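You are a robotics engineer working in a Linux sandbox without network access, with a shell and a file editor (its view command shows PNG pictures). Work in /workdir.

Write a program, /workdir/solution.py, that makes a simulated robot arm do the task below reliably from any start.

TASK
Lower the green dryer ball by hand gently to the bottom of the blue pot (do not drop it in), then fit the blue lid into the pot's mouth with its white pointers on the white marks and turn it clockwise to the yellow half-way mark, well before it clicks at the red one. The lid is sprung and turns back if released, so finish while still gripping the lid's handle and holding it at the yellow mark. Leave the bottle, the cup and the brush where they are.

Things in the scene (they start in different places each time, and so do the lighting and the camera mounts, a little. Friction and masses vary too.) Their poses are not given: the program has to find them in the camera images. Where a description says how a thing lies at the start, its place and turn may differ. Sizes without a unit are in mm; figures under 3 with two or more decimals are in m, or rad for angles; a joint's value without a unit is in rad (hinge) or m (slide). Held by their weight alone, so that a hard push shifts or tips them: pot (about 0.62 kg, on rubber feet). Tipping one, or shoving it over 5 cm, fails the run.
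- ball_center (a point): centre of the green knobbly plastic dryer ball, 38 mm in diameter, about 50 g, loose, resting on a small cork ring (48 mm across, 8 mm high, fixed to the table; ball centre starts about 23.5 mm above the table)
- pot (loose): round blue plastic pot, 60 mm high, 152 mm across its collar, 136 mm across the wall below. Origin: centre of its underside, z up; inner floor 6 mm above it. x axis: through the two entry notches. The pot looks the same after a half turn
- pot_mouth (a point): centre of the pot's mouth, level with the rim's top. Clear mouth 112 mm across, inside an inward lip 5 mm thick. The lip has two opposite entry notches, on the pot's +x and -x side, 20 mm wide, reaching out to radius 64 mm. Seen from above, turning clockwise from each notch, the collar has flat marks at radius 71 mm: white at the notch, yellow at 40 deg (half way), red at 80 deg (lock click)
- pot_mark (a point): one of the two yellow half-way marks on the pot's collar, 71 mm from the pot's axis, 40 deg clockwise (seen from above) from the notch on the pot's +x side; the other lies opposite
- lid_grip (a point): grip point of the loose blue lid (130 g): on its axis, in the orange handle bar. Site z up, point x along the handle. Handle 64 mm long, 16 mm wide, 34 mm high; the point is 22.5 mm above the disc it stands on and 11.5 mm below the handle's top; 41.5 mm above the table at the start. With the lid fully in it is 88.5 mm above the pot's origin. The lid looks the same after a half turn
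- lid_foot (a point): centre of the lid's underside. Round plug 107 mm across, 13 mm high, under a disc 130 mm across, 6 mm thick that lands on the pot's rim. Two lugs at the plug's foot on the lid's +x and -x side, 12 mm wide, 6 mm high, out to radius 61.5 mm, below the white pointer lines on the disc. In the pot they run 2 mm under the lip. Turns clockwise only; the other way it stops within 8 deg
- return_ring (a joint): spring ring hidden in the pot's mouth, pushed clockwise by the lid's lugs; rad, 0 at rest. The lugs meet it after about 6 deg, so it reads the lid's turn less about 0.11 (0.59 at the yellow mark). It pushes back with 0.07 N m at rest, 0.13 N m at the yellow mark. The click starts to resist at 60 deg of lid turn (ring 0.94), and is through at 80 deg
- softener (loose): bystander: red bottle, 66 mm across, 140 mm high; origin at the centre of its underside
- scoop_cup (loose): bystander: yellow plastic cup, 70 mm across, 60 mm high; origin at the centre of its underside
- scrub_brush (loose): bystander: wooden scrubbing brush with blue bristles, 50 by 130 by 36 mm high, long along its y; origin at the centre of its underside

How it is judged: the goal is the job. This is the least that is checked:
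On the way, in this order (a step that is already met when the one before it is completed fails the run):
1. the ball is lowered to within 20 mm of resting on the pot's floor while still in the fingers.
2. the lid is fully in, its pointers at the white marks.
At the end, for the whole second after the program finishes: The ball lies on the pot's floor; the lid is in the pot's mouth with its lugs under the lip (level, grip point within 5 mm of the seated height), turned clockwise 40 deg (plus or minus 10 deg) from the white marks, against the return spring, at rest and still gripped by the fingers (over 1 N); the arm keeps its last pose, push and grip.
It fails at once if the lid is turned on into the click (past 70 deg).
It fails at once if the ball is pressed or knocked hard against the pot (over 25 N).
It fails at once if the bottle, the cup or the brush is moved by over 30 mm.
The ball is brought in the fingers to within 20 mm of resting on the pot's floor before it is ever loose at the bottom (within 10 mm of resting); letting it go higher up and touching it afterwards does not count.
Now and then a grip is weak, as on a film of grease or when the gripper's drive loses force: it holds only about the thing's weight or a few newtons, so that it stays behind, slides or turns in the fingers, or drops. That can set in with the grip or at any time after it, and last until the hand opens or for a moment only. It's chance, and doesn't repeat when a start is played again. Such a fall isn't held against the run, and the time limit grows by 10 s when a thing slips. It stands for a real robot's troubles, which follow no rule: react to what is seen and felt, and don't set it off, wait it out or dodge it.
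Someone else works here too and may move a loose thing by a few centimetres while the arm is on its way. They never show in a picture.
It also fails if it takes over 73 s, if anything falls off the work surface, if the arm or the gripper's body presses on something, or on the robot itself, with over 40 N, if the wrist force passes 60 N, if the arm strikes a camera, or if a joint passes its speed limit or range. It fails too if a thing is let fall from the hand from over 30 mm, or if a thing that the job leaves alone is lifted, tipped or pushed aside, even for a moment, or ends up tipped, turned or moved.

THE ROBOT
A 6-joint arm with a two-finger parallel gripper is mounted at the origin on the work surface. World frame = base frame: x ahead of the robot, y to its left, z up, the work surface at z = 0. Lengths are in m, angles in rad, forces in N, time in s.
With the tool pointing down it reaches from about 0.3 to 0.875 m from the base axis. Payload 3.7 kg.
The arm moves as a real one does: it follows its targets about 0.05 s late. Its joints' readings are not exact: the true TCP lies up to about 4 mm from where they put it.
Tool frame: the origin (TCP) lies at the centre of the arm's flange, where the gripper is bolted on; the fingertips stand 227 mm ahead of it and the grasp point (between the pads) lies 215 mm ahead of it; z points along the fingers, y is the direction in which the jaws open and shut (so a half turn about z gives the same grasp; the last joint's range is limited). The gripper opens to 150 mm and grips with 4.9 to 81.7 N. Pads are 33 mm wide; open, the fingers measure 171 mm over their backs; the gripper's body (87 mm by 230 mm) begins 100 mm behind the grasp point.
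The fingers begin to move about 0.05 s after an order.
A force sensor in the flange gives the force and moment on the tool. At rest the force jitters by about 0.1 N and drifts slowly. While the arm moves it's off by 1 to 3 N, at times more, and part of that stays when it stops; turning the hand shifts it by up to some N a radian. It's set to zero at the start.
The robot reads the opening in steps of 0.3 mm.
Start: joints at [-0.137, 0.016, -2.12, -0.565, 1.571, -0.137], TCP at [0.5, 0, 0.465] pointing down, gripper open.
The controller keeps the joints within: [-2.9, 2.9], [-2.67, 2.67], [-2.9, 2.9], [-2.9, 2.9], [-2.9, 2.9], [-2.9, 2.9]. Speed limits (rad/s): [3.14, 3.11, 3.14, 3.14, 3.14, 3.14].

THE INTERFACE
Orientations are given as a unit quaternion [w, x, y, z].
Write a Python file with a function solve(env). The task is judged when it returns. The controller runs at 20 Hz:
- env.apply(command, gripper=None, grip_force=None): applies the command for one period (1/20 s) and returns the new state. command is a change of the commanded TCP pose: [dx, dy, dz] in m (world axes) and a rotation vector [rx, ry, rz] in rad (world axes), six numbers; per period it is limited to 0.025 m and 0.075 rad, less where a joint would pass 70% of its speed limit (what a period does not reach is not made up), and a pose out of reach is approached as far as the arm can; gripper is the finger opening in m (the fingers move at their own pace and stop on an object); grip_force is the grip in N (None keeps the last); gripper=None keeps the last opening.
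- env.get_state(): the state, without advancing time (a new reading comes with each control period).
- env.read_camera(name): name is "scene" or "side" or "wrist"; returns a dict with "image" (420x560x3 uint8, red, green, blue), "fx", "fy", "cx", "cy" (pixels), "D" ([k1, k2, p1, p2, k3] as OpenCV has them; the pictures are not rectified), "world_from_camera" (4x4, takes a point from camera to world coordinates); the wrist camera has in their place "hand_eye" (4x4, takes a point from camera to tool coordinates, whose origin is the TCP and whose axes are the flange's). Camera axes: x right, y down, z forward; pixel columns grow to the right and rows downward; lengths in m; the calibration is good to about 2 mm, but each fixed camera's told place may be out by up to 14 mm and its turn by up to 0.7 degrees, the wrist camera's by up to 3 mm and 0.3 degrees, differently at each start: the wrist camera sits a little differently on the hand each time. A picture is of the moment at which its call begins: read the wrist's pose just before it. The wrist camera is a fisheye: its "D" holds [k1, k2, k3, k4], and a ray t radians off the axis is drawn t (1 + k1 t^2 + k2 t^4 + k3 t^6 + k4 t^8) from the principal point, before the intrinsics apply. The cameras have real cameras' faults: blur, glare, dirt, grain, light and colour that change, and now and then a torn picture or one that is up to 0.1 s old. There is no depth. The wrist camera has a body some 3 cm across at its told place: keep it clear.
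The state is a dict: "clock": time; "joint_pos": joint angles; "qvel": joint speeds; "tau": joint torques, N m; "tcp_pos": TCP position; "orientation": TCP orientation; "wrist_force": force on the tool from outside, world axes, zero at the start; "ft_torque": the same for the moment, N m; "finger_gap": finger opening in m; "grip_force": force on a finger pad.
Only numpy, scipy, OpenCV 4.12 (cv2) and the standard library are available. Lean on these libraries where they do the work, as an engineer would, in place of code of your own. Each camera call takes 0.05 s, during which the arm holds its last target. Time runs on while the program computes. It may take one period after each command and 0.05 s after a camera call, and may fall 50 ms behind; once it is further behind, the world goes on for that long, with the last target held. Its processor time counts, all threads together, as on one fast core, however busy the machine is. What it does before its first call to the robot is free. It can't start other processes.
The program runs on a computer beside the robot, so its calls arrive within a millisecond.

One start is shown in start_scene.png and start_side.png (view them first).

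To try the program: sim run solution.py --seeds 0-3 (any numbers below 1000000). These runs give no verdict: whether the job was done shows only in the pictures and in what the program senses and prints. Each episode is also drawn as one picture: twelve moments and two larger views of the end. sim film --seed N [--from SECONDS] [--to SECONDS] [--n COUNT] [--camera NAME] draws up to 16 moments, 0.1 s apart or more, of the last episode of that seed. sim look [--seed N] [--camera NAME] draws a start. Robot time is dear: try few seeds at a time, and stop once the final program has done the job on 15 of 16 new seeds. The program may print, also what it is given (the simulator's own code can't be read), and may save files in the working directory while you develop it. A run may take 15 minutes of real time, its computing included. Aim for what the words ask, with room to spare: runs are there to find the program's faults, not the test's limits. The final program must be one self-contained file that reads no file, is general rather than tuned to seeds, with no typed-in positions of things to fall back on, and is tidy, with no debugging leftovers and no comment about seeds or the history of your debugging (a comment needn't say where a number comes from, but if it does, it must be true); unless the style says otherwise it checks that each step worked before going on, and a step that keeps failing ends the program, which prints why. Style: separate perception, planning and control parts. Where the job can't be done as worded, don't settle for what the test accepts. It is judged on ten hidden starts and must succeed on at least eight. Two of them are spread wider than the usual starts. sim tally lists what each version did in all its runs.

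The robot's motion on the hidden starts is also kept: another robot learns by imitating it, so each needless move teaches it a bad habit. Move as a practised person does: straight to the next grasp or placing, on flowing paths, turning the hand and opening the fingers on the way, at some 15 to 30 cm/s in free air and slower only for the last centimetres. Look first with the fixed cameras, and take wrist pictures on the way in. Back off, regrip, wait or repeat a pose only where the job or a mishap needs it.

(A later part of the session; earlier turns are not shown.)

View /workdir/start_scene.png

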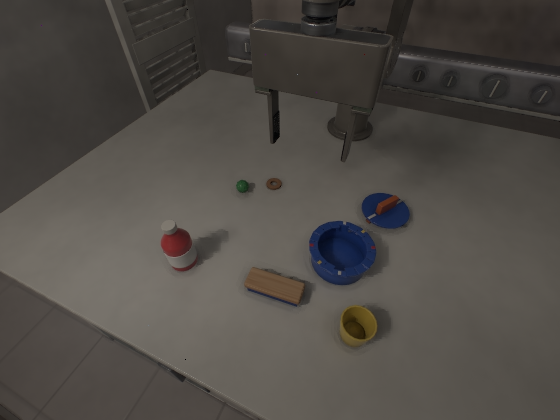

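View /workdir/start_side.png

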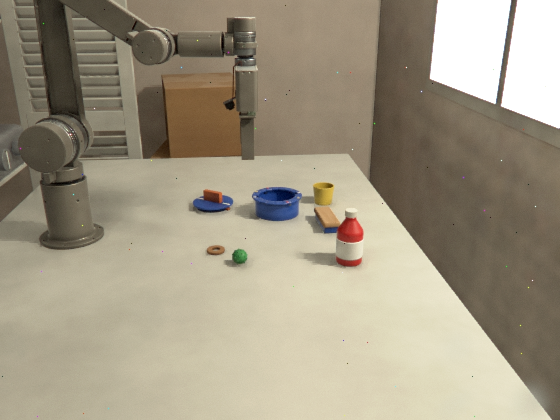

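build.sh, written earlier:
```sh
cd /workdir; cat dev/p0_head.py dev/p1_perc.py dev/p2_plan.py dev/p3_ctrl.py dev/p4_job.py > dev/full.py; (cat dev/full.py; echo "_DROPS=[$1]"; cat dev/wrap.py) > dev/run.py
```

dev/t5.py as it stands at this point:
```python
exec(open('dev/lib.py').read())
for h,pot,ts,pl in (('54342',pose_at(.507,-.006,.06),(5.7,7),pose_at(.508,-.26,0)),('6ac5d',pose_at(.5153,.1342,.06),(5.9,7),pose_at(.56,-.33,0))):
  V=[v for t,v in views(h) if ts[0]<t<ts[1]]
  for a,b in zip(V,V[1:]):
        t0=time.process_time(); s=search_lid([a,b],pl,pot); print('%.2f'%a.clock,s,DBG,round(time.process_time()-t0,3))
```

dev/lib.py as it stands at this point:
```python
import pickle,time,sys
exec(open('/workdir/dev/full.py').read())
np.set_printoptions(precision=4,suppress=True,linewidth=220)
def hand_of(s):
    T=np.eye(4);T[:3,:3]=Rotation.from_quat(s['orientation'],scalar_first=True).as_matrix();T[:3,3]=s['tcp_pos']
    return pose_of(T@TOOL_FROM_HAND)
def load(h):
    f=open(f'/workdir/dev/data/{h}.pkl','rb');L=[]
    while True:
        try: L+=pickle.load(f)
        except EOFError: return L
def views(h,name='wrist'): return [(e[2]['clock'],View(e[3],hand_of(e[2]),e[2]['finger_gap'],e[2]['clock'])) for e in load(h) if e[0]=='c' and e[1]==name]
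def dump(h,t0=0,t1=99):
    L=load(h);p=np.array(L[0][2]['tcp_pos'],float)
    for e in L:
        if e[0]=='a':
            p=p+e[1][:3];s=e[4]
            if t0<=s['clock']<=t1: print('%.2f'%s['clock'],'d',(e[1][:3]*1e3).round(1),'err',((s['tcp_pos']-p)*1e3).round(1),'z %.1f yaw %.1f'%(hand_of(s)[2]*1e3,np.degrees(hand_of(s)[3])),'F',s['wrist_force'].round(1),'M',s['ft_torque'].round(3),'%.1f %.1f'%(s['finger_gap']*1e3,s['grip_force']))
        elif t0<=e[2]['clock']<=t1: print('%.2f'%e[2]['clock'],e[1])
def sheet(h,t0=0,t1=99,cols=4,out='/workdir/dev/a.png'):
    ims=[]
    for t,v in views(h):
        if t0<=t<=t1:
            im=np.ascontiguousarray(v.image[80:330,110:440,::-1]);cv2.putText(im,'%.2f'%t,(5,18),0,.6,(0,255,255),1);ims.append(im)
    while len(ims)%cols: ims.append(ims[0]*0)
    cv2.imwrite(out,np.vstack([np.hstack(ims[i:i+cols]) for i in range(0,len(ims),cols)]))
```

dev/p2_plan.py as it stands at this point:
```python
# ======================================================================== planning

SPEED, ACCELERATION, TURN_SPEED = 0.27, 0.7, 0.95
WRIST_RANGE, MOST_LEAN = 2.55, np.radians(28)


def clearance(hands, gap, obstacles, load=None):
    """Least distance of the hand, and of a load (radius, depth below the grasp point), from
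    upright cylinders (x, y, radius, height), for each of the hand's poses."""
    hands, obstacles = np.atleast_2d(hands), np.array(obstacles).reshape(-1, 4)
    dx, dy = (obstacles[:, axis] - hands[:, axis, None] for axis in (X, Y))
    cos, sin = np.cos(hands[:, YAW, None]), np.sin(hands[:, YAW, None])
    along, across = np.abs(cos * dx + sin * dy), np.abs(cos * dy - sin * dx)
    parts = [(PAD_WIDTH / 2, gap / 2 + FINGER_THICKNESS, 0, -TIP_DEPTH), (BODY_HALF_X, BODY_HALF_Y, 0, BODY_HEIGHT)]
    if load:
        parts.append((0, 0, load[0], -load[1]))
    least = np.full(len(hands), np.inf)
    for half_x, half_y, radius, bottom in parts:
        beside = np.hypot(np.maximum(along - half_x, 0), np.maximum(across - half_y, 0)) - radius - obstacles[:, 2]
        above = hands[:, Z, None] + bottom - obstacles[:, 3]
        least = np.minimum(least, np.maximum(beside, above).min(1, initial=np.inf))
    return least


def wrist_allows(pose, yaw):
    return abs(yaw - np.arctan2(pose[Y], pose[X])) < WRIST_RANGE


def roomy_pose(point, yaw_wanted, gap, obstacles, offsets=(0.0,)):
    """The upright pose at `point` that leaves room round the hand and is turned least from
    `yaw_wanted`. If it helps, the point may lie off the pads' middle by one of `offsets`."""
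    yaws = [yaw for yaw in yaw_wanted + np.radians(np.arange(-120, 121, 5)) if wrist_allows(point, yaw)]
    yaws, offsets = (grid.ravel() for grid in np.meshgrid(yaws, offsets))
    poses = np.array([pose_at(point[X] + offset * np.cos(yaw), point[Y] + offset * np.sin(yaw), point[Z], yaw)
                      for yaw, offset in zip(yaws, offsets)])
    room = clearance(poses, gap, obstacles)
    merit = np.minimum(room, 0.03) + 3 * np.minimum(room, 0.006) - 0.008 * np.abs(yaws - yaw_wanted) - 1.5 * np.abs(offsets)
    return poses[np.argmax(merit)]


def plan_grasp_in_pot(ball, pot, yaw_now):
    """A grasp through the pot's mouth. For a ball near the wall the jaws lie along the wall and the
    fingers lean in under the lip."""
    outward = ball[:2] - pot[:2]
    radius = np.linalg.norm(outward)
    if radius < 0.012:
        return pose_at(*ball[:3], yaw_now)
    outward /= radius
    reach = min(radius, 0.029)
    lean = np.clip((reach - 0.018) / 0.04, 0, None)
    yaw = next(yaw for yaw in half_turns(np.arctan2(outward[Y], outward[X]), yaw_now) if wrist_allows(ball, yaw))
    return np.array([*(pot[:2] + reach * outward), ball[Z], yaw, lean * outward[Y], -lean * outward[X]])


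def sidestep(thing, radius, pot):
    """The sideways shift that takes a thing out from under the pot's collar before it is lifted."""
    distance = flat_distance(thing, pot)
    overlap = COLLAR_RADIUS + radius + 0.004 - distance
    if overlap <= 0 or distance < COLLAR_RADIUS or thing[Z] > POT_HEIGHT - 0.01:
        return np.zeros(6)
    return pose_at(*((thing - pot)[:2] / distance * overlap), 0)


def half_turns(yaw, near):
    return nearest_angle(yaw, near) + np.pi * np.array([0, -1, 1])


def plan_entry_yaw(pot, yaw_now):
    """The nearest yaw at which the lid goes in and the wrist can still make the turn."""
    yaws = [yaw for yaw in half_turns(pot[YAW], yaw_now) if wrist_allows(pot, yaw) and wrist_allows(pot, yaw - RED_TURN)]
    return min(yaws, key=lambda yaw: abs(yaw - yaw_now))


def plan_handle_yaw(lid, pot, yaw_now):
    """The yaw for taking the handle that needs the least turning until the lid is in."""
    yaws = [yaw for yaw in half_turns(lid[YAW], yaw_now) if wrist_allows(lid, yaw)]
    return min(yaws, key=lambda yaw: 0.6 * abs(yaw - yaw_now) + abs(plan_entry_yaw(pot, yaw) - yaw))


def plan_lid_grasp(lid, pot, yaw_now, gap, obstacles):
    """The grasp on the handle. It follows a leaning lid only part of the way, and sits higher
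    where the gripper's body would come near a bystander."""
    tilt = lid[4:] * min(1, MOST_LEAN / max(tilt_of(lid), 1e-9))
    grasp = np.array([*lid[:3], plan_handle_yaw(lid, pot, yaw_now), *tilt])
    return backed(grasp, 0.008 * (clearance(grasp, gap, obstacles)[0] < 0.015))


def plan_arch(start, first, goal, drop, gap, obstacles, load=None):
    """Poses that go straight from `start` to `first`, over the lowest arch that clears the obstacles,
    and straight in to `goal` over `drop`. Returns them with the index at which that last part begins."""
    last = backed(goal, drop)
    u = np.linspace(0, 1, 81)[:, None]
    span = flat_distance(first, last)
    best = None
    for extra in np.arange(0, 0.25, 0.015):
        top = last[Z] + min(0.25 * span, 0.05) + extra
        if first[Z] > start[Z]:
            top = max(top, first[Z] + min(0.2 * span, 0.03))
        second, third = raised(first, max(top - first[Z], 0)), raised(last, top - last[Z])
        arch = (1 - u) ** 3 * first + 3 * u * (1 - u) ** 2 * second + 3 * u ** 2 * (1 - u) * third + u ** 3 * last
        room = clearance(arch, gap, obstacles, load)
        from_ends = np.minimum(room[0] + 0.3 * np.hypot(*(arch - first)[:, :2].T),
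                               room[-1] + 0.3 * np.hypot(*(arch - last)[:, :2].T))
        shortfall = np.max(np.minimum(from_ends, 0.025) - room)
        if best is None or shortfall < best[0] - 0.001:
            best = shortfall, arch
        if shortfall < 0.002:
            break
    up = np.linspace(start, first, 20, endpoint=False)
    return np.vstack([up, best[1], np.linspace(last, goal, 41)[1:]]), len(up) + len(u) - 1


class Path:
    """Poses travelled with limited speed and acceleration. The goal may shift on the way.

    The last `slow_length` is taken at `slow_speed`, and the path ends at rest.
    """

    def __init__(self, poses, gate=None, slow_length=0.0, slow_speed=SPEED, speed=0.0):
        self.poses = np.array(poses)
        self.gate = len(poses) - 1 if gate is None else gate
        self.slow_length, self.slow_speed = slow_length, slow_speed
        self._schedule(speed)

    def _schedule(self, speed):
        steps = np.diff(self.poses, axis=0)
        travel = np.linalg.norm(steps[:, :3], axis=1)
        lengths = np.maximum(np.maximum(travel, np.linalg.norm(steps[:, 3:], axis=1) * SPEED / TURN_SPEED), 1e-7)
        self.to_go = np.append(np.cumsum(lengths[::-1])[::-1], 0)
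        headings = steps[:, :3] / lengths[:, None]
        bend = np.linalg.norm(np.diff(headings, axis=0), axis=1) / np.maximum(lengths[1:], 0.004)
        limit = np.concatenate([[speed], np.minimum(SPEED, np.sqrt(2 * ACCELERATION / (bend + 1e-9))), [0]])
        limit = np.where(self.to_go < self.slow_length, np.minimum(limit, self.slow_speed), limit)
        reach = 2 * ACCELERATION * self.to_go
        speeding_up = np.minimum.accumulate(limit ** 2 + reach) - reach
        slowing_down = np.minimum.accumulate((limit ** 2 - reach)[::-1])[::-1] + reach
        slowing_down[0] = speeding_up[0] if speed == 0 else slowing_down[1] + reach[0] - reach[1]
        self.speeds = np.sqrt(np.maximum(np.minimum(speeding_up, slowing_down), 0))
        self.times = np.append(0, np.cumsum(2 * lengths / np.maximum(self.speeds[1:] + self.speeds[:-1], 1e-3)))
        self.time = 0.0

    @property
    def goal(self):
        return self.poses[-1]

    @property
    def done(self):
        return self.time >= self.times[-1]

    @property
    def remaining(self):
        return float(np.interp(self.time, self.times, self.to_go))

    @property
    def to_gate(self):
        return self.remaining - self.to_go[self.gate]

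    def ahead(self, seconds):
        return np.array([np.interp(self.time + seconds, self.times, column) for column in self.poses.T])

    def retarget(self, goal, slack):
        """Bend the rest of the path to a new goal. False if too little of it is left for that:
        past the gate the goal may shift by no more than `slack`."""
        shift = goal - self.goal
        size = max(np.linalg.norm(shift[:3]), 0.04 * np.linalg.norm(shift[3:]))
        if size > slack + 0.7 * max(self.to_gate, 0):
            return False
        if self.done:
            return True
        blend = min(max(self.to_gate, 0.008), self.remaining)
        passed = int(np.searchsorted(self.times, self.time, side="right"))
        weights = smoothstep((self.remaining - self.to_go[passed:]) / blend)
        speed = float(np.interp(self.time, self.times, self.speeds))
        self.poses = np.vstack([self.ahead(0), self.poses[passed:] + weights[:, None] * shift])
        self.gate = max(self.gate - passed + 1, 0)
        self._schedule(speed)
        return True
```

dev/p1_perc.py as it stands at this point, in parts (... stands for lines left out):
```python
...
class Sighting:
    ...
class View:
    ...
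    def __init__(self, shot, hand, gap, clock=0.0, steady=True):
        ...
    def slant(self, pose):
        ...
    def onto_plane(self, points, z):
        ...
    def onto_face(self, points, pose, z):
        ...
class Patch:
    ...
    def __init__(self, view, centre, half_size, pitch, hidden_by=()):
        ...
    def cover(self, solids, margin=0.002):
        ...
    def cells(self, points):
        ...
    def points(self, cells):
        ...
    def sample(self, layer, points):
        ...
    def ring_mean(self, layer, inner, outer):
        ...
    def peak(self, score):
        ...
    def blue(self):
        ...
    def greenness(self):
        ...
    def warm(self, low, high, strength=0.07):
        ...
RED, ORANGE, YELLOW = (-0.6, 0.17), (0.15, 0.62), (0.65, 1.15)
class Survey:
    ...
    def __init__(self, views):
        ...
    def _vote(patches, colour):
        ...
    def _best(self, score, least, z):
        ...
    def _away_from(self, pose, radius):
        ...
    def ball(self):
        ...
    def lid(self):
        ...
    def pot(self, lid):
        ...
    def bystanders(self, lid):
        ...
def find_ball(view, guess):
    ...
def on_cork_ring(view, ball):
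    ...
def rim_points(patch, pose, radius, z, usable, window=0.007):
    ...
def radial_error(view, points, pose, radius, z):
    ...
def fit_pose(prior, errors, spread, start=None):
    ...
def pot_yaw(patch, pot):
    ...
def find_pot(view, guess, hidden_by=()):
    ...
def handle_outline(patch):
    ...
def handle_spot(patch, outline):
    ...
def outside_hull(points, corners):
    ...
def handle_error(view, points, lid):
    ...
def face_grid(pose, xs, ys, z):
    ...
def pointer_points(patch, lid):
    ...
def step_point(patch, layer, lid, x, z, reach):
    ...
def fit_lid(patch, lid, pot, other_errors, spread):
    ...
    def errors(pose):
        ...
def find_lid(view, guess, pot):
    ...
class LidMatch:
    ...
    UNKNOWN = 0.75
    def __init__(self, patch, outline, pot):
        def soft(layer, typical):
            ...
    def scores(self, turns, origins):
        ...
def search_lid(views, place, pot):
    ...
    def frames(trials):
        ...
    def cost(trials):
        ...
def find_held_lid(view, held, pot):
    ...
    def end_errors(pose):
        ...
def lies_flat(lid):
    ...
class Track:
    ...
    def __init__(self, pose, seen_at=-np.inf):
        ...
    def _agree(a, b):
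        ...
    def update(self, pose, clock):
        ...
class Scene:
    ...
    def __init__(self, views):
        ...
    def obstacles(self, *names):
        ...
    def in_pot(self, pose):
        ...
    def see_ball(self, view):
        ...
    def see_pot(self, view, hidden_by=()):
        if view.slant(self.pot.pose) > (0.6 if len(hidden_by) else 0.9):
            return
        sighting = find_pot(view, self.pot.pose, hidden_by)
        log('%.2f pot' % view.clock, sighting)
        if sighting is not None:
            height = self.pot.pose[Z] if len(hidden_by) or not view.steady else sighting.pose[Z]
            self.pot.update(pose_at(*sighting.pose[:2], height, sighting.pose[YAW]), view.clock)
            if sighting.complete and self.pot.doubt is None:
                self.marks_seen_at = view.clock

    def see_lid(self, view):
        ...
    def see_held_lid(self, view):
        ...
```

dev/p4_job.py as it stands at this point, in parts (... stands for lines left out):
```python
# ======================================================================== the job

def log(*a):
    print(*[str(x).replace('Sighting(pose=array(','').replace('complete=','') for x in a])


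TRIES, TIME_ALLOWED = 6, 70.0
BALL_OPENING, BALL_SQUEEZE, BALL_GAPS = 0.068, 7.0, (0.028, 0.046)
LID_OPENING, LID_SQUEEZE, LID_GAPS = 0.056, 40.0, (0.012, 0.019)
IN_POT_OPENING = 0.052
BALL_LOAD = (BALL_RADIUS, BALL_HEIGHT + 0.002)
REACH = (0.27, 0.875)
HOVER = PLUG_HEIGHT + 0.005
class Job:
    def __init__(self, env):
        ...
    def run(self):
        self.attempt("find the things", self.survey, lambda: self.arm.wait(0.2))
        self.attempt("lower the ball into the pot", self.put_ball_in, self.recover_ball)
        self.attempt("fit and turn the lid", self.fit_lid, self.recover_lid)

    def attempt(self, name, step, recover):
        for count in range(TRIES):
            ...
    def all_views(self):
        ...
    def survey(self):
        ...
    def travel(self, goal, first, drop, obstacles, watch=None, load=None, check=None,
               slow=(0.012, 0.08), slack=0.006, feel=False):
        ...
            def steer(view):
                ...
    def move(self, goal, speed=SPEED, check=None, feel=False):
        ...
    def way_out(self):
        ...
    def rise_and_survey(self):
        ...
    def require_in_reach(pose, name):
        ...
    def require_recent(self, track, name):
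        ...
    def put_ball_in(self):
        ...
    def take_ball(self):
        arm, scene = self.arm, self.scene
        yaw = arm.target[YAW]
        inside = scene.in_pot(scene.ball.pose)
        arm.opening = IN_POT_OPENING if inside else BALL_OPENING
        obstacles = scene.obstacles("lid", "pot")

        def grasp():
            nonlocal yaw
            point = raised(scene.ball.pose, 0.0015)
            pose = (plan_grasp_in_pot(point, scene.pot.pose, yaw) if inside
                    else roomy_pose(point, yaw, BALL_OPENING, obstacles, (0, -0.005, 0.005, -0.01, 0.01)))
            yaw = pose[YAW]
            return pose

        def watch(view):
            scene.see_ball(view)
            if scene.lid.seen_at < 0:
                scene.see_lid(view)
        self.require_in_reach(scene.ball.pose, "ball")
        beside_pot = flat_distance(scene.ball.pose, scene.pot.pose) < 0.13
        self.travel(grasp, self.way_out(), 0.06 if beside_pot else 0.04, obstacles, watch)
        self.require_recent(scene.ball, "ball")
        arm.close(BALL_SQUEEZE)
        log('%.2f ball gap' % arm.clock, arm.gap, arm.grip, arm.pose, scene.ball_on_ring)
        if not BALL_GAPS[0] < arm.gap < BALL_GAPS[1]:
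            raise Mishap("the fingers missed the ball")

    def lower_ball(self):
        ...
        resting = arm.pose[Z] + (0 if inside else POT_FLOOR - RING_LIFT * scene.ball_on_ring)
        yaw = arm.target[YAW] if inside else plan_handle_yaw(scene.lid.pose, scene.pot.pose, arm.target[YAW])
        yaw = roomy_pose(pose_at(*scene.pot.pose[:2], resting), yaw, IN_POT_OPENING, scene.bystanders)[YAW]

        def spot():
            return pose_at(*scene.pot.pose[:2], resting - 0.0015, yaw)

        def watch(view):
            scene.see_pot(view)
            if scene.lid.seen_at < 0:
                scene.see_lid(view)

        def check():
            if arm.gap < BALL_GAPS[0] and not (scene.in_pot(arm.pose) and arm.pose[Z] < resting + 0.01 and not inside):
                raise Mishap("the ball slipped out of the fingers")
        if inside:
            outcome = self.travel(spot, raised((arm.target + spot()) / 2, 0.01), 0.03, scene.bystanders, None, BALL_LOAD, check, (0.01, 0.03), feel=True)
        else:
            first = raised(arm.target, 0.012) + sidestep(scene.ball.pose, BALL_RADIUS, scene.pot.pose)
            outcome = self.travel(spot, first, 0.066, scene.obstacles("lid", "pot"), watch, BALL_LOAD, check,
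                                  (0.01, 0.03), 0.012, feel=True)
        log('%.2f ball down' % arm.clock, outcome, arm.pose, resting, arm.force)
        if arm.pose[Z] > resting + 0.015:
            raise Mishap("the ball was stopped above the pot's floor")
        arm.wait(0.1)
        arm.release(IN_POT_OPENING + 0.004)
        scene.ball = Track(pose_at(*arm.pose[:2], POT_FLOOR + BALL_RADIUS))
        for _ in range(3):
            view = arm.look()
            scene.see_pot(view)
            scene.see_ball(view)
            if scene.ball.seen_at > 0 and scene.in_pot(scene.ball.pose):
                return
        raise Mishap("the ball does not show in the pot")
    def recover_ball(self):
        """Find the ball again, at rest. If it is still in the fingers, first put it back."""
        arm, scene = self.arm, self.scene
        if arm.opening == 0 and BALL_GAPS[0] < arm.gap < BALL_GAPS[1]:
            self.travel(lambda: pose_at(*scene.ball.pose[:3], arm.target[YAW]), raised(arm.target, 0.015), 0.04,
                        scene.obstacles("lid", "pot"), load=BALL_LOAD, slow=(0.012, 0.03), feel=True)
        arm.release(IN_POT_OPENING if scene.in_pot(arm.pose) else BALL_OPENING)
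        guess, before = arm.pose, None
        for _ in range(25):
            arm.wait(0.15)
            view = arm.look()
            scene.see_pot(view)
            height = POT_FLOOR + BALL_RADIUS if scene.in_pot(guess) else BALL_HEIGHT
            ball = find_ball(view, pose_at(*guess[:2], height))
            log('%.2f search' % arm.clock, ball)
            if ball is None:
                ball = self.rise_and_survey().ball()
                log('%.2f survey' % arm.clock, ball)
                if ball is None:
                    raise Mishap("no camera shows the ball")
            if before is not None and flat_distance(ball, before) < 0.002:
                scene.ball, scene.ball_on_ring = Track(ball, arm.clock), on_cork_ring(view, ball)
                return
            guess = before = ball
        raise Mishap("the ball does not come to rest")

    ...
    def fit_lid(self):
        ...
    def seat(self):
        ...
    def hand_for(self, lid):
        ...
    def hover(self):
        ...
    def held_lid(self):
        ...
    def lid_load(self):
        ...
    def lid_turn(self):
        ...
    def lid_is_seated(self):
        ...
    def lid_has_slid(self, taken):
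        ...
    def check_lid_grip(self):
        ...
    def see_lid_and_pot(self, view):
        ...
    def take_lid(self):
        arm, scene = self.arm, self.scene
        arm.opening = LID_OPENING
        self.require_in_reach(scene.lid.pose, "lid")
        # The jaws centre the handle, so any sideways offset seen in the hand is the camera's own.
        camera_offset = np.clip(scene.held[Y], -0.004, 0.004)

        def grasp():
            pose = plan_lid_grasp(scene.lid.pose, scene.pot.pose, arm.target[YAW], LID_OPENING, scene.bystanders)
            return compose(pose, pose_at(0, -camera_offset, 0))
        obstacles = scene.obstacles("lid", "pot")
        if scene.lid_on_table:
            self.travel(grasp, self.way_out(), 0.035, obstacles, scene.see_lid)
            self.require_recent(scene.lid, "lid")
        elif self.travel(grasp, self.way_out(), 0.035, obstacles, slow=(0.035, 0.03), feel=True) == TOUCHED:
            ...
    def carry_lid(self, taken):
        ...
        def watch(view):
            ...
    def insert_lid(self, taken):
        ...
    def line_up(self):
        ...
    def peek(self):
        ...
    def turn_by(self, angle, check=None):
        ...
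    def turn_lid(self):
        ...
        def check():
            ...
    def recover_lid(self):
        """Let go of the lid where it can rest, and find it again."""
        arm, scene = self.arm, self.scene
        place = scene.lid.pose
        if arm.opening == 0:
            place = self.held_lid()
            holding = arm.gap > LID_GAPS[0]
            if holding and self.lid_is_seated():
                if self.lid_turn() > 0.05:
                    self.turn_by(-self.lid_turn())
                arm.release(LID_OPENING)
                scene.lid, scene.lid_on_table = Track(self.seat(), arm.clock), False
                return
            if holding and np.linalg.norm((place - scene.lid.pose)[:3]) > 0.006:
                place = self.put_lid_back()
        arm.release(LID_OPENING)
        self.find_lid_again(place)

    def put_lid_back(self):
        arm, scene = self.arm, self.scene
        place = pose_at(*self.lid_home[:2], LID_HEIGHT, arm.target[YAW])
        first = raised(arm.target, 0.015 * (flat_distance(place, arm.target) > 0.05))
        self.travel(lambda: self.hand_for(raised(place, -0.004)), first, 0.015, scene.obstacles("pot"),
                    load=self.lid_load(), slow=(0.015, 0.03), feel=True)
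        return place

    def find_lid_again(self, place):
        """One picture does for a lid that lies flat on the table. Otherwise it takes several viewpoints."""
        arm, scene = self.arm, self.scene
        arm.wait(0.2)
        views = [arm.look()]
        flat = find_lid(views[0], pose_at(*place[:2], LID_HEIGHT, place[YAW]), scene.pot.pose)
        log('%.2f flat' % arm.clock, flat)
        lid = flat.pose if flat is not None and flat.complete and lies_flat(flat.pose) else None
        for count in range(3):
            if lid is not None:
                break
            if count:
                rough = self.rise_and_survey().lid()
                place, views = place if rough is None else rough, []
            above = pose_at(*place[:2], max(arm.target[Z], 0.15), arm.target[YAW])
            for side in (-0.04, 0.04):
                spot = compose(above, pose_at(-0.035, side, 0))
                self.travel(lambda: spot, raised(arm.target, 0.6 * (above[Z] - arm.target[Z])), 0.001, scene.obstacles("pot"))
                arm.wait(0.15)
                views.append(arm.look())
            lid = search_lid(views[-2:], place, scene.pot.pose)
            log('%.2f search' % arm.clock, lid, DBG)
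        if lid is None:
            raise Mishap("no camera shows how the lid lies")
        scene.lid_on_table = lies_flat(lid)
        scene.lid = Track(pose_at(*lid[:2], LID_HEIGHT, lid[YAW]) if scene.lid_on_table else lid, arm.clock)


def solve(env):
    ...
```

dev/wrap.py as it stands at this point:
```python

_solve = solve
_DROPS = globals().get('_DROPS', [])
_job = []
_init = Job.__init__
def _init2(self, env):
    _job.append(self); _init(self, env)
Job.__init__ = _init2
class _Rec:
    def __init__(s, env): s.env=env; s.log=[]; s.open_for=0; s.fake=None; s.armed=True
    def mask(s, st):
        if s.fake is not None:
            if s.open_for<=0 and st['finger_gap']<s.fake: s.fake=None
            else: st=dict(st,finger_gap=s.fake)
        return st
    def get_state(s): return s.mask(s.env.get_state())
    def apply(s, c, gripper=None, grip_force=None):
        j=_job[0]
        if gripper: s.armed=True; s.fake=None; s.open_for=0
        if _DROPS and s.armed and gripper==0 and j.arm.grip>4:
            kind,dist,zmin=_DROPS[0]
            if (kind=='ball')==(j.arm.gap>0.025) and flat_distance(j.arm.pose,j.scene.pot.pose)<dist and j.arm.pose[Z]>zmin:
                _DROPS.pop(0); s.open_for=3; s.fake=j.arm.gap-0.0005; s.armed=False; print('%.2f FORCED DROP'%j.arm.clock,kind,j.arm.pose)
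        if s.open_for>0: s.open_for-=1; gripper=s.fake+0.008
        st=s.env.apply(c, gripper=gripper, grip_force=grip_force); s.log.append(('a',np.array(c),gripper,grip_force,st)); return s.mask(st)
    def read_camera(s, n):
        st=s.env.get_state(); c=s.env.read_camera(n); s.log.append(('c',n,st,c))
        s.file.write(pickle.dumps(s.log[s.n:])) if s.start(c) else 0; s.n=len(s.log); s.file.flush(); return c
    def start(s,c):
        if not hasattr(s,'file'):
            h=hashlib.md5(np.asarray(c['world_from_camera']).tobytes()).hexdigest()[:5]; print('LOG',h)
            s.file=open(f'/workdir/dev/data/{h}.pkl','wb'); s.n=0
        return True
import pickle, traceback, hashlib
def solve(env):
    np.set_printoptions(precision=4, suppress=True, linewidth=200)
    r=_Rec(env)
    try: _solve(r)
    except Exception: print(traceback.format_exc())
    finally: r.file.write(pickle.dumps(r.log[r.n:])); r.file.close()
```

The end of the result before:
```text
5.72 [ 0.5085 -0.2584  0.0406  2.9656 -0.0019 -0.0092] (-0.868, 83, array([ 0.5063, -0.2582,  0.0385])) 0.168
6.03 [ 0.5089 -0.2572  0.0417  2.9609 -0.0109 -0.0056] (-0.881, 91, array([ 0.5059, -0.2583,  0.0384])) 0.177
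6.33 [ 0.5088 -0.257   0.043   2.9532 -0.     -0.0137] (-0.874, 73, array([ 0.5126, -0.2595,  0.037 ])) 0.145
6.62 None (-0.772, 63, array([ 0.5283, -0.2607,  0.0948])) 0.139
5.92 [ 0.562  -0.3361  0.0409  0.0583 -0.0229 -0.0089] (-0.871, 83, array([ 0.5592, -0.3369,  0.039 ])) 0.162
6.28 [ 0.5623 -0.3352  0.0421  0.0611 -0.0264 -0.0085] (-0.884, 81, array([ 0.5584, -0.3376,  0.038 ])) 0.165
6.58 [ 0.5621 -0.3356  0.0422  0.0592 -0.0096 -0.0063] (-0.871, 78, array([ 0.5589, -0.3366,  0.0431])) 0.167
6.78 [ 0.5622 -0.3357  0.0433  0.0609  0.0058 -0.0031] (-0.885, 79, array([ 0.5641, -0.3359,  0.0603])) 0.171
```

```bash
cd /workdir; sh dev/build.sh "('ball',1,0.028),('ball',0.17,0),('lid',1,0.046),('lid',0.17,0),('lid',0.04,0)"; sim run dev/run.py --seeds 3 | grep -vE " (pot|held) \[" 
```

```text
seed 3: stopped at 33.98 s: the program stopped with an error, or used up its computing time (33.98 s, 0.43 s of it while the program computed)
  peaks (forces smoothed over 0.04 s; joint_speed as a share of its limit): {'wrist_N': 53.35, 'joint_speed': 0.65}; upsets: ['pot was moved 25 mm at 0.6 s']
  printed:
    LOG 9f16c
    0.10 lid [ 0.564 , -0.3638,  0.0379,  1.1964,  0.    ,  0.    ]), True)
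    0.48 ball [0.4143 0.2908 0.021  0.     0.     0.    ]
    0.83 ball [0.4142 0.2906 0.021  0.     0.     0.    ]
    1.18 ball [0.4162 0.293  0.021  0.     0.     0.    ]
    1.48 ball None
    1.68 ball [0.414  0.2901 0.021  0.     0.     0.    ]
    1.88 ball [0.4136 0.2902 0.021  0.     0.     0.    ]
    2.08 ball [0.4133 0.2909 0.021  0.     0.     0.    ]
    2.53 ball gap 0.037515 6.999999582767487 [ 0.4137  0.2907  0.0233  0.0002 -0.0005 -0.0015] False
    2.73 FORCED DROP ball [ 0.4126  0.2901  0.03    0.0001 -0.0023  0.002 ]
    3.3 s: the ball slipped out of the fingers
    3.68 search [0.4102 0.2836 0.021  0.     0.     0.    ]
    3.88 search None
    4.78 survey [0.41  0.28  0.021 0.    0.    0.   ]
    4.98 search [0.4112 0.281  0.021  0.     0.     0.    ]
    5.18 ball [0.4113 0.2808 0.021  0.     0.     0.    ]
    5.43 ball [0.4098 0.2803 0.021  0.     0.     0.    ]
    5.63 ball [0.4094 0.2806 0.021  0.     0.     0.    ]
    5.83 ball [0.4093 0.2806 0.021  0.     0.     0.    ]
    6.03 ball [0.4091 0.2805 0.021  0.     0.     0.    ]
    6.48 ball gap 0.037515 6.99984647333622 [ 0.4094  0.2806  0.0233  0.337   0.0003 -0.0016] False
    7.33 FORCED DROP ball [ 0.458   0.1795  0.1228  0.695   0.0016 -0.005 ]
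    7.9 s: the ball slipped out of the fingers
    8.28 search [0.44   0.1239 0.025  0.     0.     0.    ]
    8.48 search [0.4299 0.111  0.021  0.     0.     0.    ]
    8.68 search [0.4234 0.1008 0.021  0.     0.     0.    ]
    8.88 search [0.4185 0.0933 0.021  0.     0.     0.    ]
    9.08 search [0.4148 0.0876 0.021  0.     0.     0.    ]
    9.28 search [0.4125 0.0839 0.021  0.     0.     0.    ]
    9.48 search [0.4113 0.0818 0.021  0.     0.     0.    ]
    9.68 search [0.4104 0.0808 0.021  0.     0.     0.    ]
    9.93 ball [0.41   0.0832 0.021  0.     0.     0.    ]
    10.28 ball None
    10.63 ball [0.4112 0.0783 0.021  0.     0.     0.    ]
    10.93 ball [0.41   0.0803 0.021  0.     0.     0.    ]
    11.18 ball [0.4097 0.0806 0.021  0.     0.     0.    ]
    11.38 ball [0.4095 0.0805 0.021  0.     0.     0.    ]
    11.58 ball [0.4095 0.08   0.021  0.     0.     0.    ]
    11.78 ball [0.4095 0.0805 0.021  0.     0.     0.    ]
    12.23 ball gap 0.037515 7.000304013490677 [ 0.4104  0.0806  0.0239 -0.2413 -0.0006 -0.0032] False
    15.13 ball down touched [ 0.5273  0.0387  0.0304  1.1963  0.0017 -0.0039] 0.02986694697842062 [-2.1729 -0.7928  6.8978]
    15.38 ball [0.5276 0.0361 0.025  0.     0.     0.    ]
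    16.73 lid None
    17.03 lid None
    17.28 lid [ 0.5655, -0.3592,  0.0415,  1.2038,  0.    ,  0.    ]), True)
    17.48 lid [ 0.5657, -0.3588,  0.042 ,  1.2074,  0.    ,  0.    ]), True)
    17.68 lid [ 0.566 , -0.3585,  0.0424,  1.2104,  0.    ,  0.    ]), True)
    18.18 lid gap 0.01586 39.94346737861633 [ 0.5663 -0.3578  0.0422  1.2106  0.0018 -0.0007]
    18.43 FORCED DROP lid [ 0.5653 -0.357   0.0482  1.2106  0.0046  0.0028]
    18.7 s: the lid is sliding in the fingers
    19.0 s: the hand ran into something
    19.43 flat [ 0.5642, -0.3576,  0.0424,  1.186 ,  0.    ,  0.    ]), True)
    19.53 lid [ 0.5642, -0.3576,  0.0425,  1.1849,  0.    ,  0.    ]), True)
    19.73 lid [ 0.5642, -0.3575,  0.0427,  1.1834,  0.    ,  0.    ]), True)
    20.33 lid gap 0.01586 39.97482776641846 [ 0.5629 -0.3565  0.0421  1.1834  0.0018 -0.0007]
    21.73 FORCED DROP lid [ 0.5404 -0.1059  0.1534  0.5024  0.0005 -0.0038]
    21.93 held None
    22.2 s: the lid slipped out of the fingers
    22.63 flat [ 0.5371, -0.1126,  0.0408,  0.6432,  0.    ,  0.    ]), False)
    24.53 search [ 0.5375 -0.112   0.043   0.6472 -0.0044 -0.005 ] (-0.924, 66, array([ 0.5365, -0.1148,  0.0395]))
    24.95 lid [ 0.5375, -0.1127,  0.0411,  0.6378,  0.    ,  0.    ]), True)
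    25.25 lid [ 0.5375, -0.1123,  0.0412,  0.6341,  0.    ,  0.    ]), True)
    25.45 lid [ 0.5376, -0.1123,  0.0409,  0.6421,  0.    ,  0.    ]), True)
    25.65 lid [ 0.538 , -0.112 ,  0.0421,  0.6462,  0.    ,  0.    ]), True)
    25.85 lid [ 0.5381, -0.1119,  0.0421,  0.6484,  0.    ,  0.    ]), True)
    26.35 lid gap 0.01586 39.98158156871796 [ 0.5378 -0.1105  0.0425  0.6483  0.0005 -0.0023]
    27.80 FORCED DROP lid [ 0.5288  0.0024  0.2775  0.2668  0.0005 -0.0082]
    28.35 DIVERTED
    28.6 s: the lid slipped out of the fingers
    28.95 flat [ 0.5177,  0.0376,  0.0824,  0.1118,  0.1135, -0.0039]), False)
    30.80 search [0.5245 0.0374 0.0979 0.1136 0.0969 0.0675] (-0.917, 71, array([0.5237, 0.0374, 0.1029]))
    33.13 lid gap 0.01586 39.90980386734009 [0.525  0.0346 0.0976 0.1135 0.0976 0.0669]
    Traceback (most recent call last):
      File "/workdir/dev/run.py", line 1476, in solve
        try: _solve(r)
             ~~~~~~^^^
      File "/workdir/dev/run.py", line 1434, in solve
        Job(env).run()
        ~~~~~~~~~~~~^^
      File "/workdir/dev/run.py", line 1038, in run
        self.attempt("fit and turn the lid", self.fit_lid, self.recover_lid)
        ~~~~~~~~~~~~^^^^^^^^^^^^^^^^^^^^^^^^^^^^^^^^^^^^^^^^^^^^^^^^^^^^^^^^
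      File "/workdir/dev/run.py", line 1045, in attempt
        return step()
      File "/workdir/dev/run.py", line 1210, in fit_lid
        self.insert_lid(taken)
        ~~~~~~~~~~~~~~~^^^^^^^
      File "/workdir/dev/run.py", line 1294, in insert_lid
        self.line_up()
        ~~~~~~~~~~~~^^
      File "/workdir/dev/run.py", line 1316, in line_up
        view = arm.look()
      File "/workdir/dev/run.py", line 945, in look
        view = View(self.env.read_camera(camera), self.pose, self.gap, self.clock, steady)
                    ~~~~~~~~~~~~~~~~~~~~^^^^^^^^
      File "/workdir/dev/run.py", line 1466, in read_camera
        s.file.write(pickle.dumps(s.log[s.n:])) if s.start(c) else 0; s.n=len(s.log); s.file.flush(); return c
        ~~~~~~~~~~~~^^^^^^^^^^^^^^^^^^^^^^^^^^^
    OSError: [Errno 27] File too large
    Traceback (most recent call last):
      File "/workdir/dev/run.py", line 1478, in solve
        finally: r.file.write(pickle.dumps(r.log[r.n:])); r.file.close()
                 ~~~~~~~~~~~~^^^^^^^^^^^^^^^^^^^^^^^^^^^
    OSError: [Errno 27] File too large
seed 3 drawn, picture: /workdir/pics/film_6_3.png
1 run
```

```bash
cd /workdir; wc -l dev/p*.py; grep -nE "^(def|class) |^    def " dev/full.py | awk '{print $2,$3}' | sort | uniq -d; sed -i 's/except EOFError: return L/except Exception: return L/' dev/lib.py; python3 -c "
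exec(open('dev/lib.py').read())
dump('9f16c',18.1,19.3);dump('9f16c',32.5,35);sheet('9f16c',27.5)"; df -h /workdir | tail -1; ls -la dev/data
```

View /workdir/dev/a.png

```text
  144 dev/p0_head.py
  570 dev/p1_perc.py
  179 dev/p2_plan.py
  120 dev/p3_ctrl.py
  424 dev/p4_job.py
 1437 total
def __init__(self,
18.13 d [0. 0. 0.] err [0.1 0.3 0.7] z 42.2 yaw 69.4 F [-3.2  1.7  2.1] M [ 0.353  0.612 -0.023] 19.5 1.6
18.18 d [0. 0. 0.] err [0.1 0.3 0.7] z 42.2 yaw 69.4 F [-1.5 -0.2 -0.2] M [0.019 0.011 0.027] 15.9 39.9
18.18 wrist
18.28 d [0.  0.  0.9] err [ 0.1  0.3 -0.2] z 42.2 yaw 69.4 F [-1.  -0.2 -1.1] M [-0.031 -0.061  0.007] 15.9 39.9
18.33 d [0.  0.  2.6] err [ 0.1  0.3 -2.4] z 42.6 yaw 69.4 F [-0.9  0.1 -1.9] M [-0.013  0.005  0.008] 15.9 39.9
18.38 d [0.  0.  4.4] err [-0.   0.4 -5.1] z 44.3 yaw 69.4 F [-1.5 -0.5 -2.9] M [ 0.006  0.037 -0.008] 15.9 39.9
18.43 d [0.  0.  6.1] err [-0.1  0.5 -7.3] z 48.2 yaw 69.4 F [-2.1 -0.3 -3.4] M [-0.009  0.056  0.009] 15.9 39.9
18.48 d [-0.1  1.4 12.4] err [ -0.1  -0.9 -13.1] z 54.8 yaw 69.3 F [-1.6 -0.3 -4.4] M [-0.086  0.005  0.012] 15.9 39.9
18.48 wrist
18.58 d [-0.4  4.2 10.8] err [ 0.6 -4.  -5.1] z 73.5 yaw 69.0 F [-0.8 -1.8 -1.1] M [-0.202 -0.06   0.021] 22.0 0.0
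18.63 d [-0.2  1.8  3.1] err [ 0.6 -3.2 -1.2] z 80.6 yaw 68.4 F [-2.2  0.  -0.3] M [0.033 0.083 0.003] 22.9 0.0
18.68 d [-0.1  0.6  1. ] err [ 0.6 -1.4  3.6] z 86.4 yaw 68.2 F [-2.2  1.1  0.4] M [0.058 0.048 0.01 ] 23.2 0.0
18.73 d [-0.  -0.2 -0.9] err [ 0.7 -0.   6.5] z 88.4 yaw 68.1 F [-1.5  0.4  1.1] M [0.043 0.027 0.011] 19.5 0.0
18.78 d [-0.  -0.6 -2.6] err [0.7 0.7 7.4] z 86.8 yaw 68.1 F [-2.  -0.1 -0. ] M [-0.001  0.069  0.014] 12.5 0.0
18.83 d [-0.1 -1.  -4.3] err [0.8 1.4 8. ] z 83.1 yaw 68.1 F [-1.3 -0.   0.8] M [0.05  0.021 0.003] 4.9 0.0
18.88 d [-0.1 -1.4 -6. ] err [0.9 2.  8.6] z 77.7 yaw 68.1 F [-1.6  0.3  0. ] M [0.028 0.041 0.002] 1.8 0.0
18.93 d [-0.1 -1.6 -6.8] err [0.9 2.1 8.4] z 70.7 yaw 68.0 F [-1.5 -0.   0.5] M [0.009 0.031 0.007] 0.6 0.0
18.98 d [-0.1 -1.2 -5.3] err [1.6 1.1 9.8] z 66.8 yaw 67.9 F [-14.5  13.4  82.6] M [ 3.386  3.275 -0.019] 0.3 41.4
19.03 d [ 1.1  4.7 20.7] err [  1.5  -5.  -10.5] z 67.2 yaw 67.9 F [ 6.3 -7.8 13.2] M [-1.304 -1.22   0.03 ] 0.3 6.8
19.08 d [0. 0. 0.] err [ 0.4 -2.3 -7.1] z 70.6 yaw 68.0 F [-3.5  1.4 -2.4] M [0.164 0.253 0.006] 0.6 0.0
19.13 d [0. 0. 0.] err [ 0.1 -0.7 -0.9] z 76.8 yaw 68.0 F [-1.8  0.5  1.2] M [0.035 0.016 0.014] 4.3 0.0
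19.18 d [0. 0. 0.] err [ 0.1 -0.5  1. ] z 78.7 yaw 68.1 F [-1.7 -1.  -0.1] M [-0.017  0.025  0.013] 11.3 0.0
19.23 d [0. 0. 0.] err [ 0.  -0.4  0.5] z 78.2 yaw 68.0 F [-2.1 -0.9 -0.7] M [-0.024  0.025  0.01 ] 19.5 0.0
19.28 d [0. 0. 0.] err [-0.1 -0.3 -0.2] z 77.5 yaw 68.0 F [-2.  -0.9 -0.5] M [-0.012  0.034  0.006] 28.4 0.0
32.53 d [-0.1  0.1 -1.5] err [ 0.2 -0.1  2. ] z 106.0 yaw 6.5 F [-1.  -0.9 -0.4] M [-0.116 -0.053  0.001] 56.1 0.0
32.58 d [-0.1  0.1 -1.5] err [ 0.2 -0.1  2. ] z 104.5 yaw 6.5 F [-0.1 -0.9 -0.8] M [-0.118 -0.063 -0.012] 56.1 0.0
32.63 d [-0.1  0.1 -1.5] err [ 0.2 -0.1  2. ] z 103.0 yaw 6.5 F [-0.1 -0.6 -0. ] M [-0.117 -0.064 -0.005] 56.1 0.0
32.68 d [-0.1  0.1 -1.5] err [ 0.2 -0.1  2. ] z 101.5 yaw 6.5 F [ 0.1 -0.6  0.5] M [-0.119 -0.074  0.003] 56.1 0.0
32.73 d [-0.1  0.1 -1.3] err [ 0.2 -0.1  1.8] z 100.0 yaw 6.5 F [-0.1  0.   0.1] M [-0.108 -0.072  0.012] 56.1 0.0
32.78 d [-0.   0.1 -0.7] err [ 0.2 -0.1  1.1] z 98.7 yaw 6.5 F [-0.2 -0.5  0.2] M [-0.123 -0.079 -0.005] 56.1 0.0
32.83 d [0. 0. 0.] err [ 0.  -0.   0.2] z 97.7 yaw 6.5 F [-0.2 -0.2 -0.4] M [-0.114 -0.075 -0.005] 56.1 0.0
32.88 d [0. 0. 0.] err [ 0.   0.  -0.1] z 97.5 yaw 6.5 F [ 0.2 -0.6 -0.4] M [-0.122 -0.068 -0.008] 52.2 0.0
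32.93 d [0. 0. 0.] err [ 0.  0. -0.] z 97.5 yaw 6.5 F [ 0.5 -0.4 -0.2] M [-0.111 -0.086 -0.005] 45.1 0.0
32.98 d [0. 0. 0.] err [ 0.  0. -0.] z 97.5 yaw 6.5 F [ 0.3 -0.4 -0.3] M [-0.117 -0.081 -0.   ] 36.9 0.0
33.03 d [0. 0. 0.] err [ 0.  0. -0.] z 97.5 yaw 6.5 F [ 0.3 -0.3 -0.2] M [-0.116 -0.083 -0.002] 28.1 0.0
33.08 d [0. 0. 0.] err [0.  0.1 0. ] z 97.6 yaw 6.5 F [0.7 1.4 0.9] M [ 0.167 -0.187 -0.04 ] 19.5 0.4
33.13 d [0. 0. 0.] err [0.  0.1 0. ] z 97.6 yaw 6.5 F [0.6 0.4 0.4] M [-0.038 -0.241 -0.03 ] 15.9 39.9
33.13 wrist
33.23 d [0.  0.  0.9] err [ 0.   0.1 -0.7] z 97.7 yaw 6.5 F [ 0.4  0.1 -1.9] M [-0.081 -0.198 -0.018] 15.9 39.9
33.28 d [0.  0.  4.6] err [-0.1  0.1 -4.4] z 98.6 yaw 6.5 F [ 2.9  1.2 -3.6] M [ 0.152 -0.86  -0.081] 15.9 39.9
33.28 wrist
33.38 d [-0.  -0.   8.5] err [-0.1  0.1 -6.9] z 104.7 yaw 6.5 F [ 0.3 -1.  -3.9] M [-0.178 -0.227 -0.015] 15.9 39.9
33.43 d [-2.5  4.1  6.6] err [ 1.9 -3.5 -7.9] z 110.2 yaw 6.5 F [-0.8 -1.2 -5.1] M [-0.186  0.012  0.019] 15.9 39.9
33.48 d [-6.  10.   3.4] err [ 6.3 -9.9 -2.1] z 118.8 yaw 6.4 F [-1.  -2.8 -1.5] M [-0.257 -0.057  0.016] 15.9 39.9
33.48 wrist
33.58 d [-4.7  7.5  0.7] err [ 4.  -5.6  3.6] z 124.5 yaw 6.8 F [-0.4  0.1 -3.2] M [ 0.099  0.092 -0.001] 15.9 39.9
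33.63 d [-2.2  3.4 -0.2] err [ 2.8 -3.8  3.8] z 124.3 yaw 6.7 F [ 0.  -0.1 -2.1] M [-0.107 -0.039 -0.009] 15.9 39.9
33.68 d [-0.6  1.  -3. ] err [ 0.5 -0.7  5.3] z 122.9 yaw 6.7 F [-0.8  1.4 -2. ] M [ 0.086  0.105 -0.005] 15.9 39.9
33.68 wrist
/dev/vda        252G  1.9G   80G   3% /
total 123744
drwxr-xr-x 2 agent agent     4096 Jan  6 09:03 .
drwxr-xr-x 3 agent agent     4096 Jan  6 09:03 ..
-rw-r--r-- 1 agent agent 24129809 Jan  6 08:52 54342.pkl
-rw-r--r-- 1 agent agent 25566131 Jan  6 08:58 6ac5d.pkl
-rw-r--r-- 1 agent agent 67108864 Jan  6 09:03 9f16c.pkl
-rw-r--r-- 1 agent agent  4945402 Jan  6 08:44 cap0.pkl
-rw-r--r-- 1 agent agent  4945402 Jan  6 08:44 cap1.pkl
```

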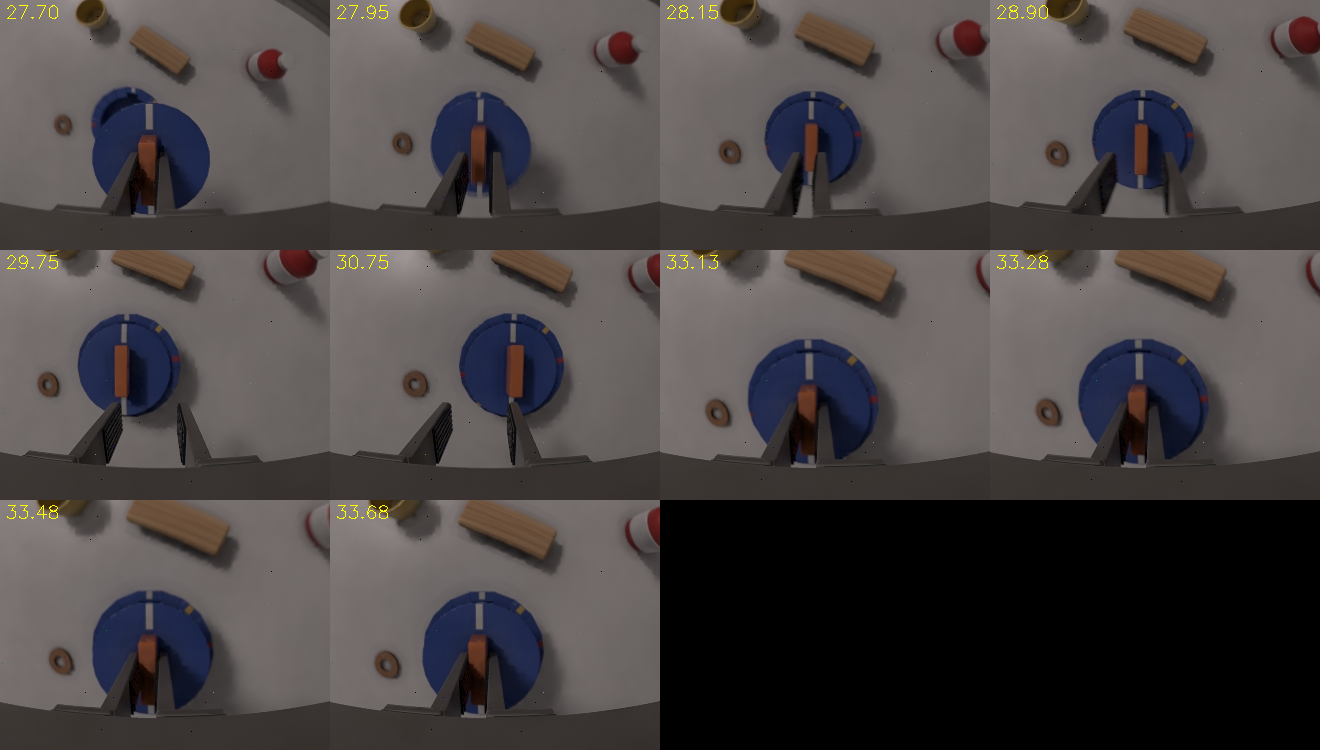

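```bash
cd /workdir; python3 - <<'E'
exec(open('dev/ed.py').read())
between(L,'def plan_arch(','class Path:','''def arch(first, last, top, pulls, count):
    """Evenly spaced poses on a curve that leaves `first` upwards and reaches `last` from above.
    `pulls` draw it into its two upper corners, at height `top`."""
    u = smoothstep(np.linspace(0, 1, 4 * count))[:, None]
    blend = np.hstack([(1 - u) ** 3, 3 * pulls[0] * u * (1 - u) ** 2, 3 * pulls[1] * u ** 2 * (1 - u), u ** 3])
    corners = np.array([first[:3], [*first[:2], max(top, first[Z])], [*last[:2], top], last[:3]])
    curve = blend @ corners / blend.sum(1, keepdims=True)
    along = np.append(0, np.cumsum(np.linalg.norm(np.diff(curve, axis=0), axis=1) + 1e-9))
    shares = np.linspace(0, 1, count)
    places = np.column_stack([np.interp(shares * along[-1], along, column) for column in curve.T])
    return np.hstack([places, first[3:] + smoothstep(shares)[:, None] * (last - first)[3:]]), along[-1]


def plan_path(start, first, goal, drop, gap, obstacles, load=None):
    """Poses that go straight from `start` to `first`, over the shortest arch that clears the obstacles,
    and straight in to `goal` over `drop`. Returns them with the index at which that last part begins."""
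    last = backed(goal, drop)
    span = flat_distance(first, last)
    lowest = last[Z] + min(0.25 * span, 0.05)
    if first[Z] > start[Z]:
        lowest = max(lowest, first[Z] + min(0.2 * span, 0.03))
    room_at_ends = np.minimum(clearance([first, last], gap, obstacles, load), MARGIN) - 0.003

    def cost(shape):
        poses, length = arch(first, last, *shape, 41)
        from_ends = np.linalg.norm(poses[:, None, :2] - [first[:2], last[:2]], axis=2)
        wanted = np.minimum((room_at_ends + 0.3 * from_ends).min(1), MARGIN)
        shortfall = max(np.max(wanted - clearance(poses, gap, obstacles, load)), 0)
        return length + 0.015 * np.log(shape[1]).sum() + 30 * shortfall, shortfall
    shapes = [(lowest, (1, 1))]
    if cost(shapes[0])[1] > 0:
        shapes = [(lowest + extra, pulls) for extra in (0, 0.02, 0.04, 0.06, 0.09, 0.12, 0.16)
                  for pulls in ((1, 1), (2, 1), (1, 2), (3, 3), (6, 2), (2, 6), (10, 10))]
    over, _ = arch(first, last, *min(shapes, key=cost), 81)
    up = np.linspace(start, first, 20, endpoint=False)
    return np.vstack([up, over, np.linspace(last, goal, 41)[1:]]), len(up) + len(over) - 1


''')
sub(L,[("WRIST_RANGE, MOST","MARGIN = 0.025\nWRIST_RANGE, MOST")])
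sub(P,[("            height = self.pot.pose[Z] if len(hidden_by) or not view.steady else sighting.pose[Z]\n",
"            good_view = view.steady and not hidden_by and view.slant(self.pot.pose) < 0.55\n            height = (sighting.pose if good_view else self.pot.pose)[Z]\n"),
("(0.6 if len(hidden_by) else 0.9)","(0.6 if hidden_by else 0.9)")])
sub(J,[("plan_arch(","plan_path("),("TRIES, TIME_ALLOWED = 6,","TRIES, TIME_ALLOWED = 7,"),
('''        obstacles = scene.obstacles("lid", "pot")

        def grasp():
            nonlocal yaw''','''
        def grasp():
            nonlocal yaw'''),
("BALL_OPENING, obstacles, (0,",'BALL_OPENING, scene.obstacles("lid", "pot"), (0,'),
('''            scene.see_ball(view)
            if scene.lid.seen_at < 0:
                scene.see_lid(view)
''','''            scene.see_ball(view)
            scene.see_pot(view)
            if scene.lid.seen_at < 0 or flat_distance(scene.lid.pose, scene.ball.pose) < 0.17:
                scene.see_lid(view)
'''),
("0.06 if beside_pot else 0.04, obstacles, watch)",'0.06 if beside_pot else 0.04, scene.obstacles("lid", "pot"), watch)'),
('''        obstacles = scene.obstacles("lid", "pot")
        if scene.lid_on_table:
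            self.travel(grasp, self.way_out(), 0.035, obstacles, scene.see_lid)''','''
        def watch(view):
            scene.see_pot(view)
            scene.see_lid(view)
        obstacles = scene.obstacles("lid", "pot")
        if scene.lid_on_table:
            self.travel(grasp, self.way_out(), 0.035, obstacles, watch)'''),
('''        guess, before = arm.pose, None
        for _ in range(25):
            arm.wait(0.15)
''','''        guess, before, misses = arm.pose, None, 0
        for _ in range(30):
            arm.wait(0.2)
'''),
('''            if ball is None:
                ball = self.rise_and_survey().ball()
''','''            misses = misses + 1 if ball is None else 0
            if misses == 1:
                continue
            if misses:
                ball = self.rise_and_survey().ball()
'''),
('''            place = self.held_lid()
            holding = arm.gap > LID_GAPS[0]
''','''            arm.wait(0.2)
            holding = arm.gap > LID_GAPS[0] and arm.grip > 0.3
            if holding:
                scene.see_held_lid(arm.look())
            place = self.held_lid()
'''),
("if holding and np.linalg.norm((place - scene.lid.pose)[:3]) > 0.006:","if holding and np.linalg.norm((place - scene.lid.pose)[:3]) > 0.008:"),
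('''        self.travel(lambda: self.hand_for(raised(place, -0.004)), first, 0.015, scene.obstacles("pot"),
                    load=self.lid_load(), slow=(0.015, 0.03), feel=True)''','''        self.travel(lambda: self.hand_for(raised(place, -0.004)), first, 0.02, scene.obstacles("pot"), None,
                    self.lid_load(), self.check_lid_grip, (0.025, 0.03), feel=True)'''),
])
sub('/workdir/dev/wrap.py',[("        return True\n","        if s.file.tell()>50e6: s.file.close(); s.file=open(s.file.name+'x','wb')\n        return True\n"),
("        s.file.write(pickle.dumps(s.log[s.n:])) if s.start(c) else 0;","        s.start(c); s.file.write(pickle.dumps(s.log[s.n:]));"),
("            s.file=open(f'/workdir/dev/data/{h}.pkl','wb'); s.n=0","            [os.remove(f) for f in glob.glob(f'/workdir/dev/data/{h}.pkl*')]; s.file=open(f'/workdir/dev/data/{h}.pkl','wb'); s.n=0"),("import pickle,","import os, glob, pickle,")])
between('/workdir/dev/lib.py','def load(h)','def views','''import glob
def load(h):
    L=[]
    for n in sorted(glob.glob(f'/workdir/dev/data/{h}.pkl*')):
        f=open(n,'rb')
        while True:
            try: L+=pickle.load(f)
            except Exception: break
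    return L
''')
E
sh dev/build.sh; cat > dev/t7.py <<'E'
exec(open('dev/lib.py').read())
ob=[(.527,.039,.076,.06),(.73,-.19,.033,.14)]
def t(name,s,f,g,d,gap,load):
    t0=time.process_time();P,gate=plan_path(s,f,g,d,gap,ob,load);p=Path(P,gate,.012,.05);print(name,'maxz %.3f'%P[:,2].max(),'T %.2f'%p.times[-1],'room %.3f'%clearance(P[20:gate],gap,ob,load).min(),'cpu %.3f'%(time.process_time()-t0))
for y in (-.11,-.13,-.17,-.25,-.4):
    s=pose_at(.537,y,.042,.64);t('lid%.2f'%y,s,raised(s,.015),pose_at(.527,.039,.107,.1),.012,.04,(.065,.0415))
s=pose_at(.41,.08,.023,-.24);t('ball',s,raised(s,.012),pose_at(.527,.039,.028,1.2),.066,.04,(.019,.023))
s=pose_at(.75,-.33,.042,.64);t('bottle',s,raised(s,.015),pose_at(.527,.039,.107,.1),.012,.04,(.065,.0415))
s=pose_at(.5,0,.25,0);t('start',s,s,pose_at(.41,.08,.023,-.24),.06,.068,None)
E
python3 dev/t7.py
```

```text
lid-0.11 maxz 0.151 T 1.55 room 0.007 cpu 0.008
lid-0.13 maxz 0.156 T 1.65 room 0.021 cpu 0.007
lid-0.17 maxz 0.151 T 1.65 room 0.021 cpu 0.001
lid-0.25 maxz 0.151 T 1.92 room 0.022 cpu 0.001
lid-0.40 maxz 0.151 T 2.44 room 0.023 cpu 0.001
ball maxz 0.121 T 2.49 room 0.013 cpu 0.007
bottle maxz 0.246 T 2.97 room 0.017 cpu 0.007
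start maxz 0.250 T 1.56 room 0.027 cpu 0.001
```

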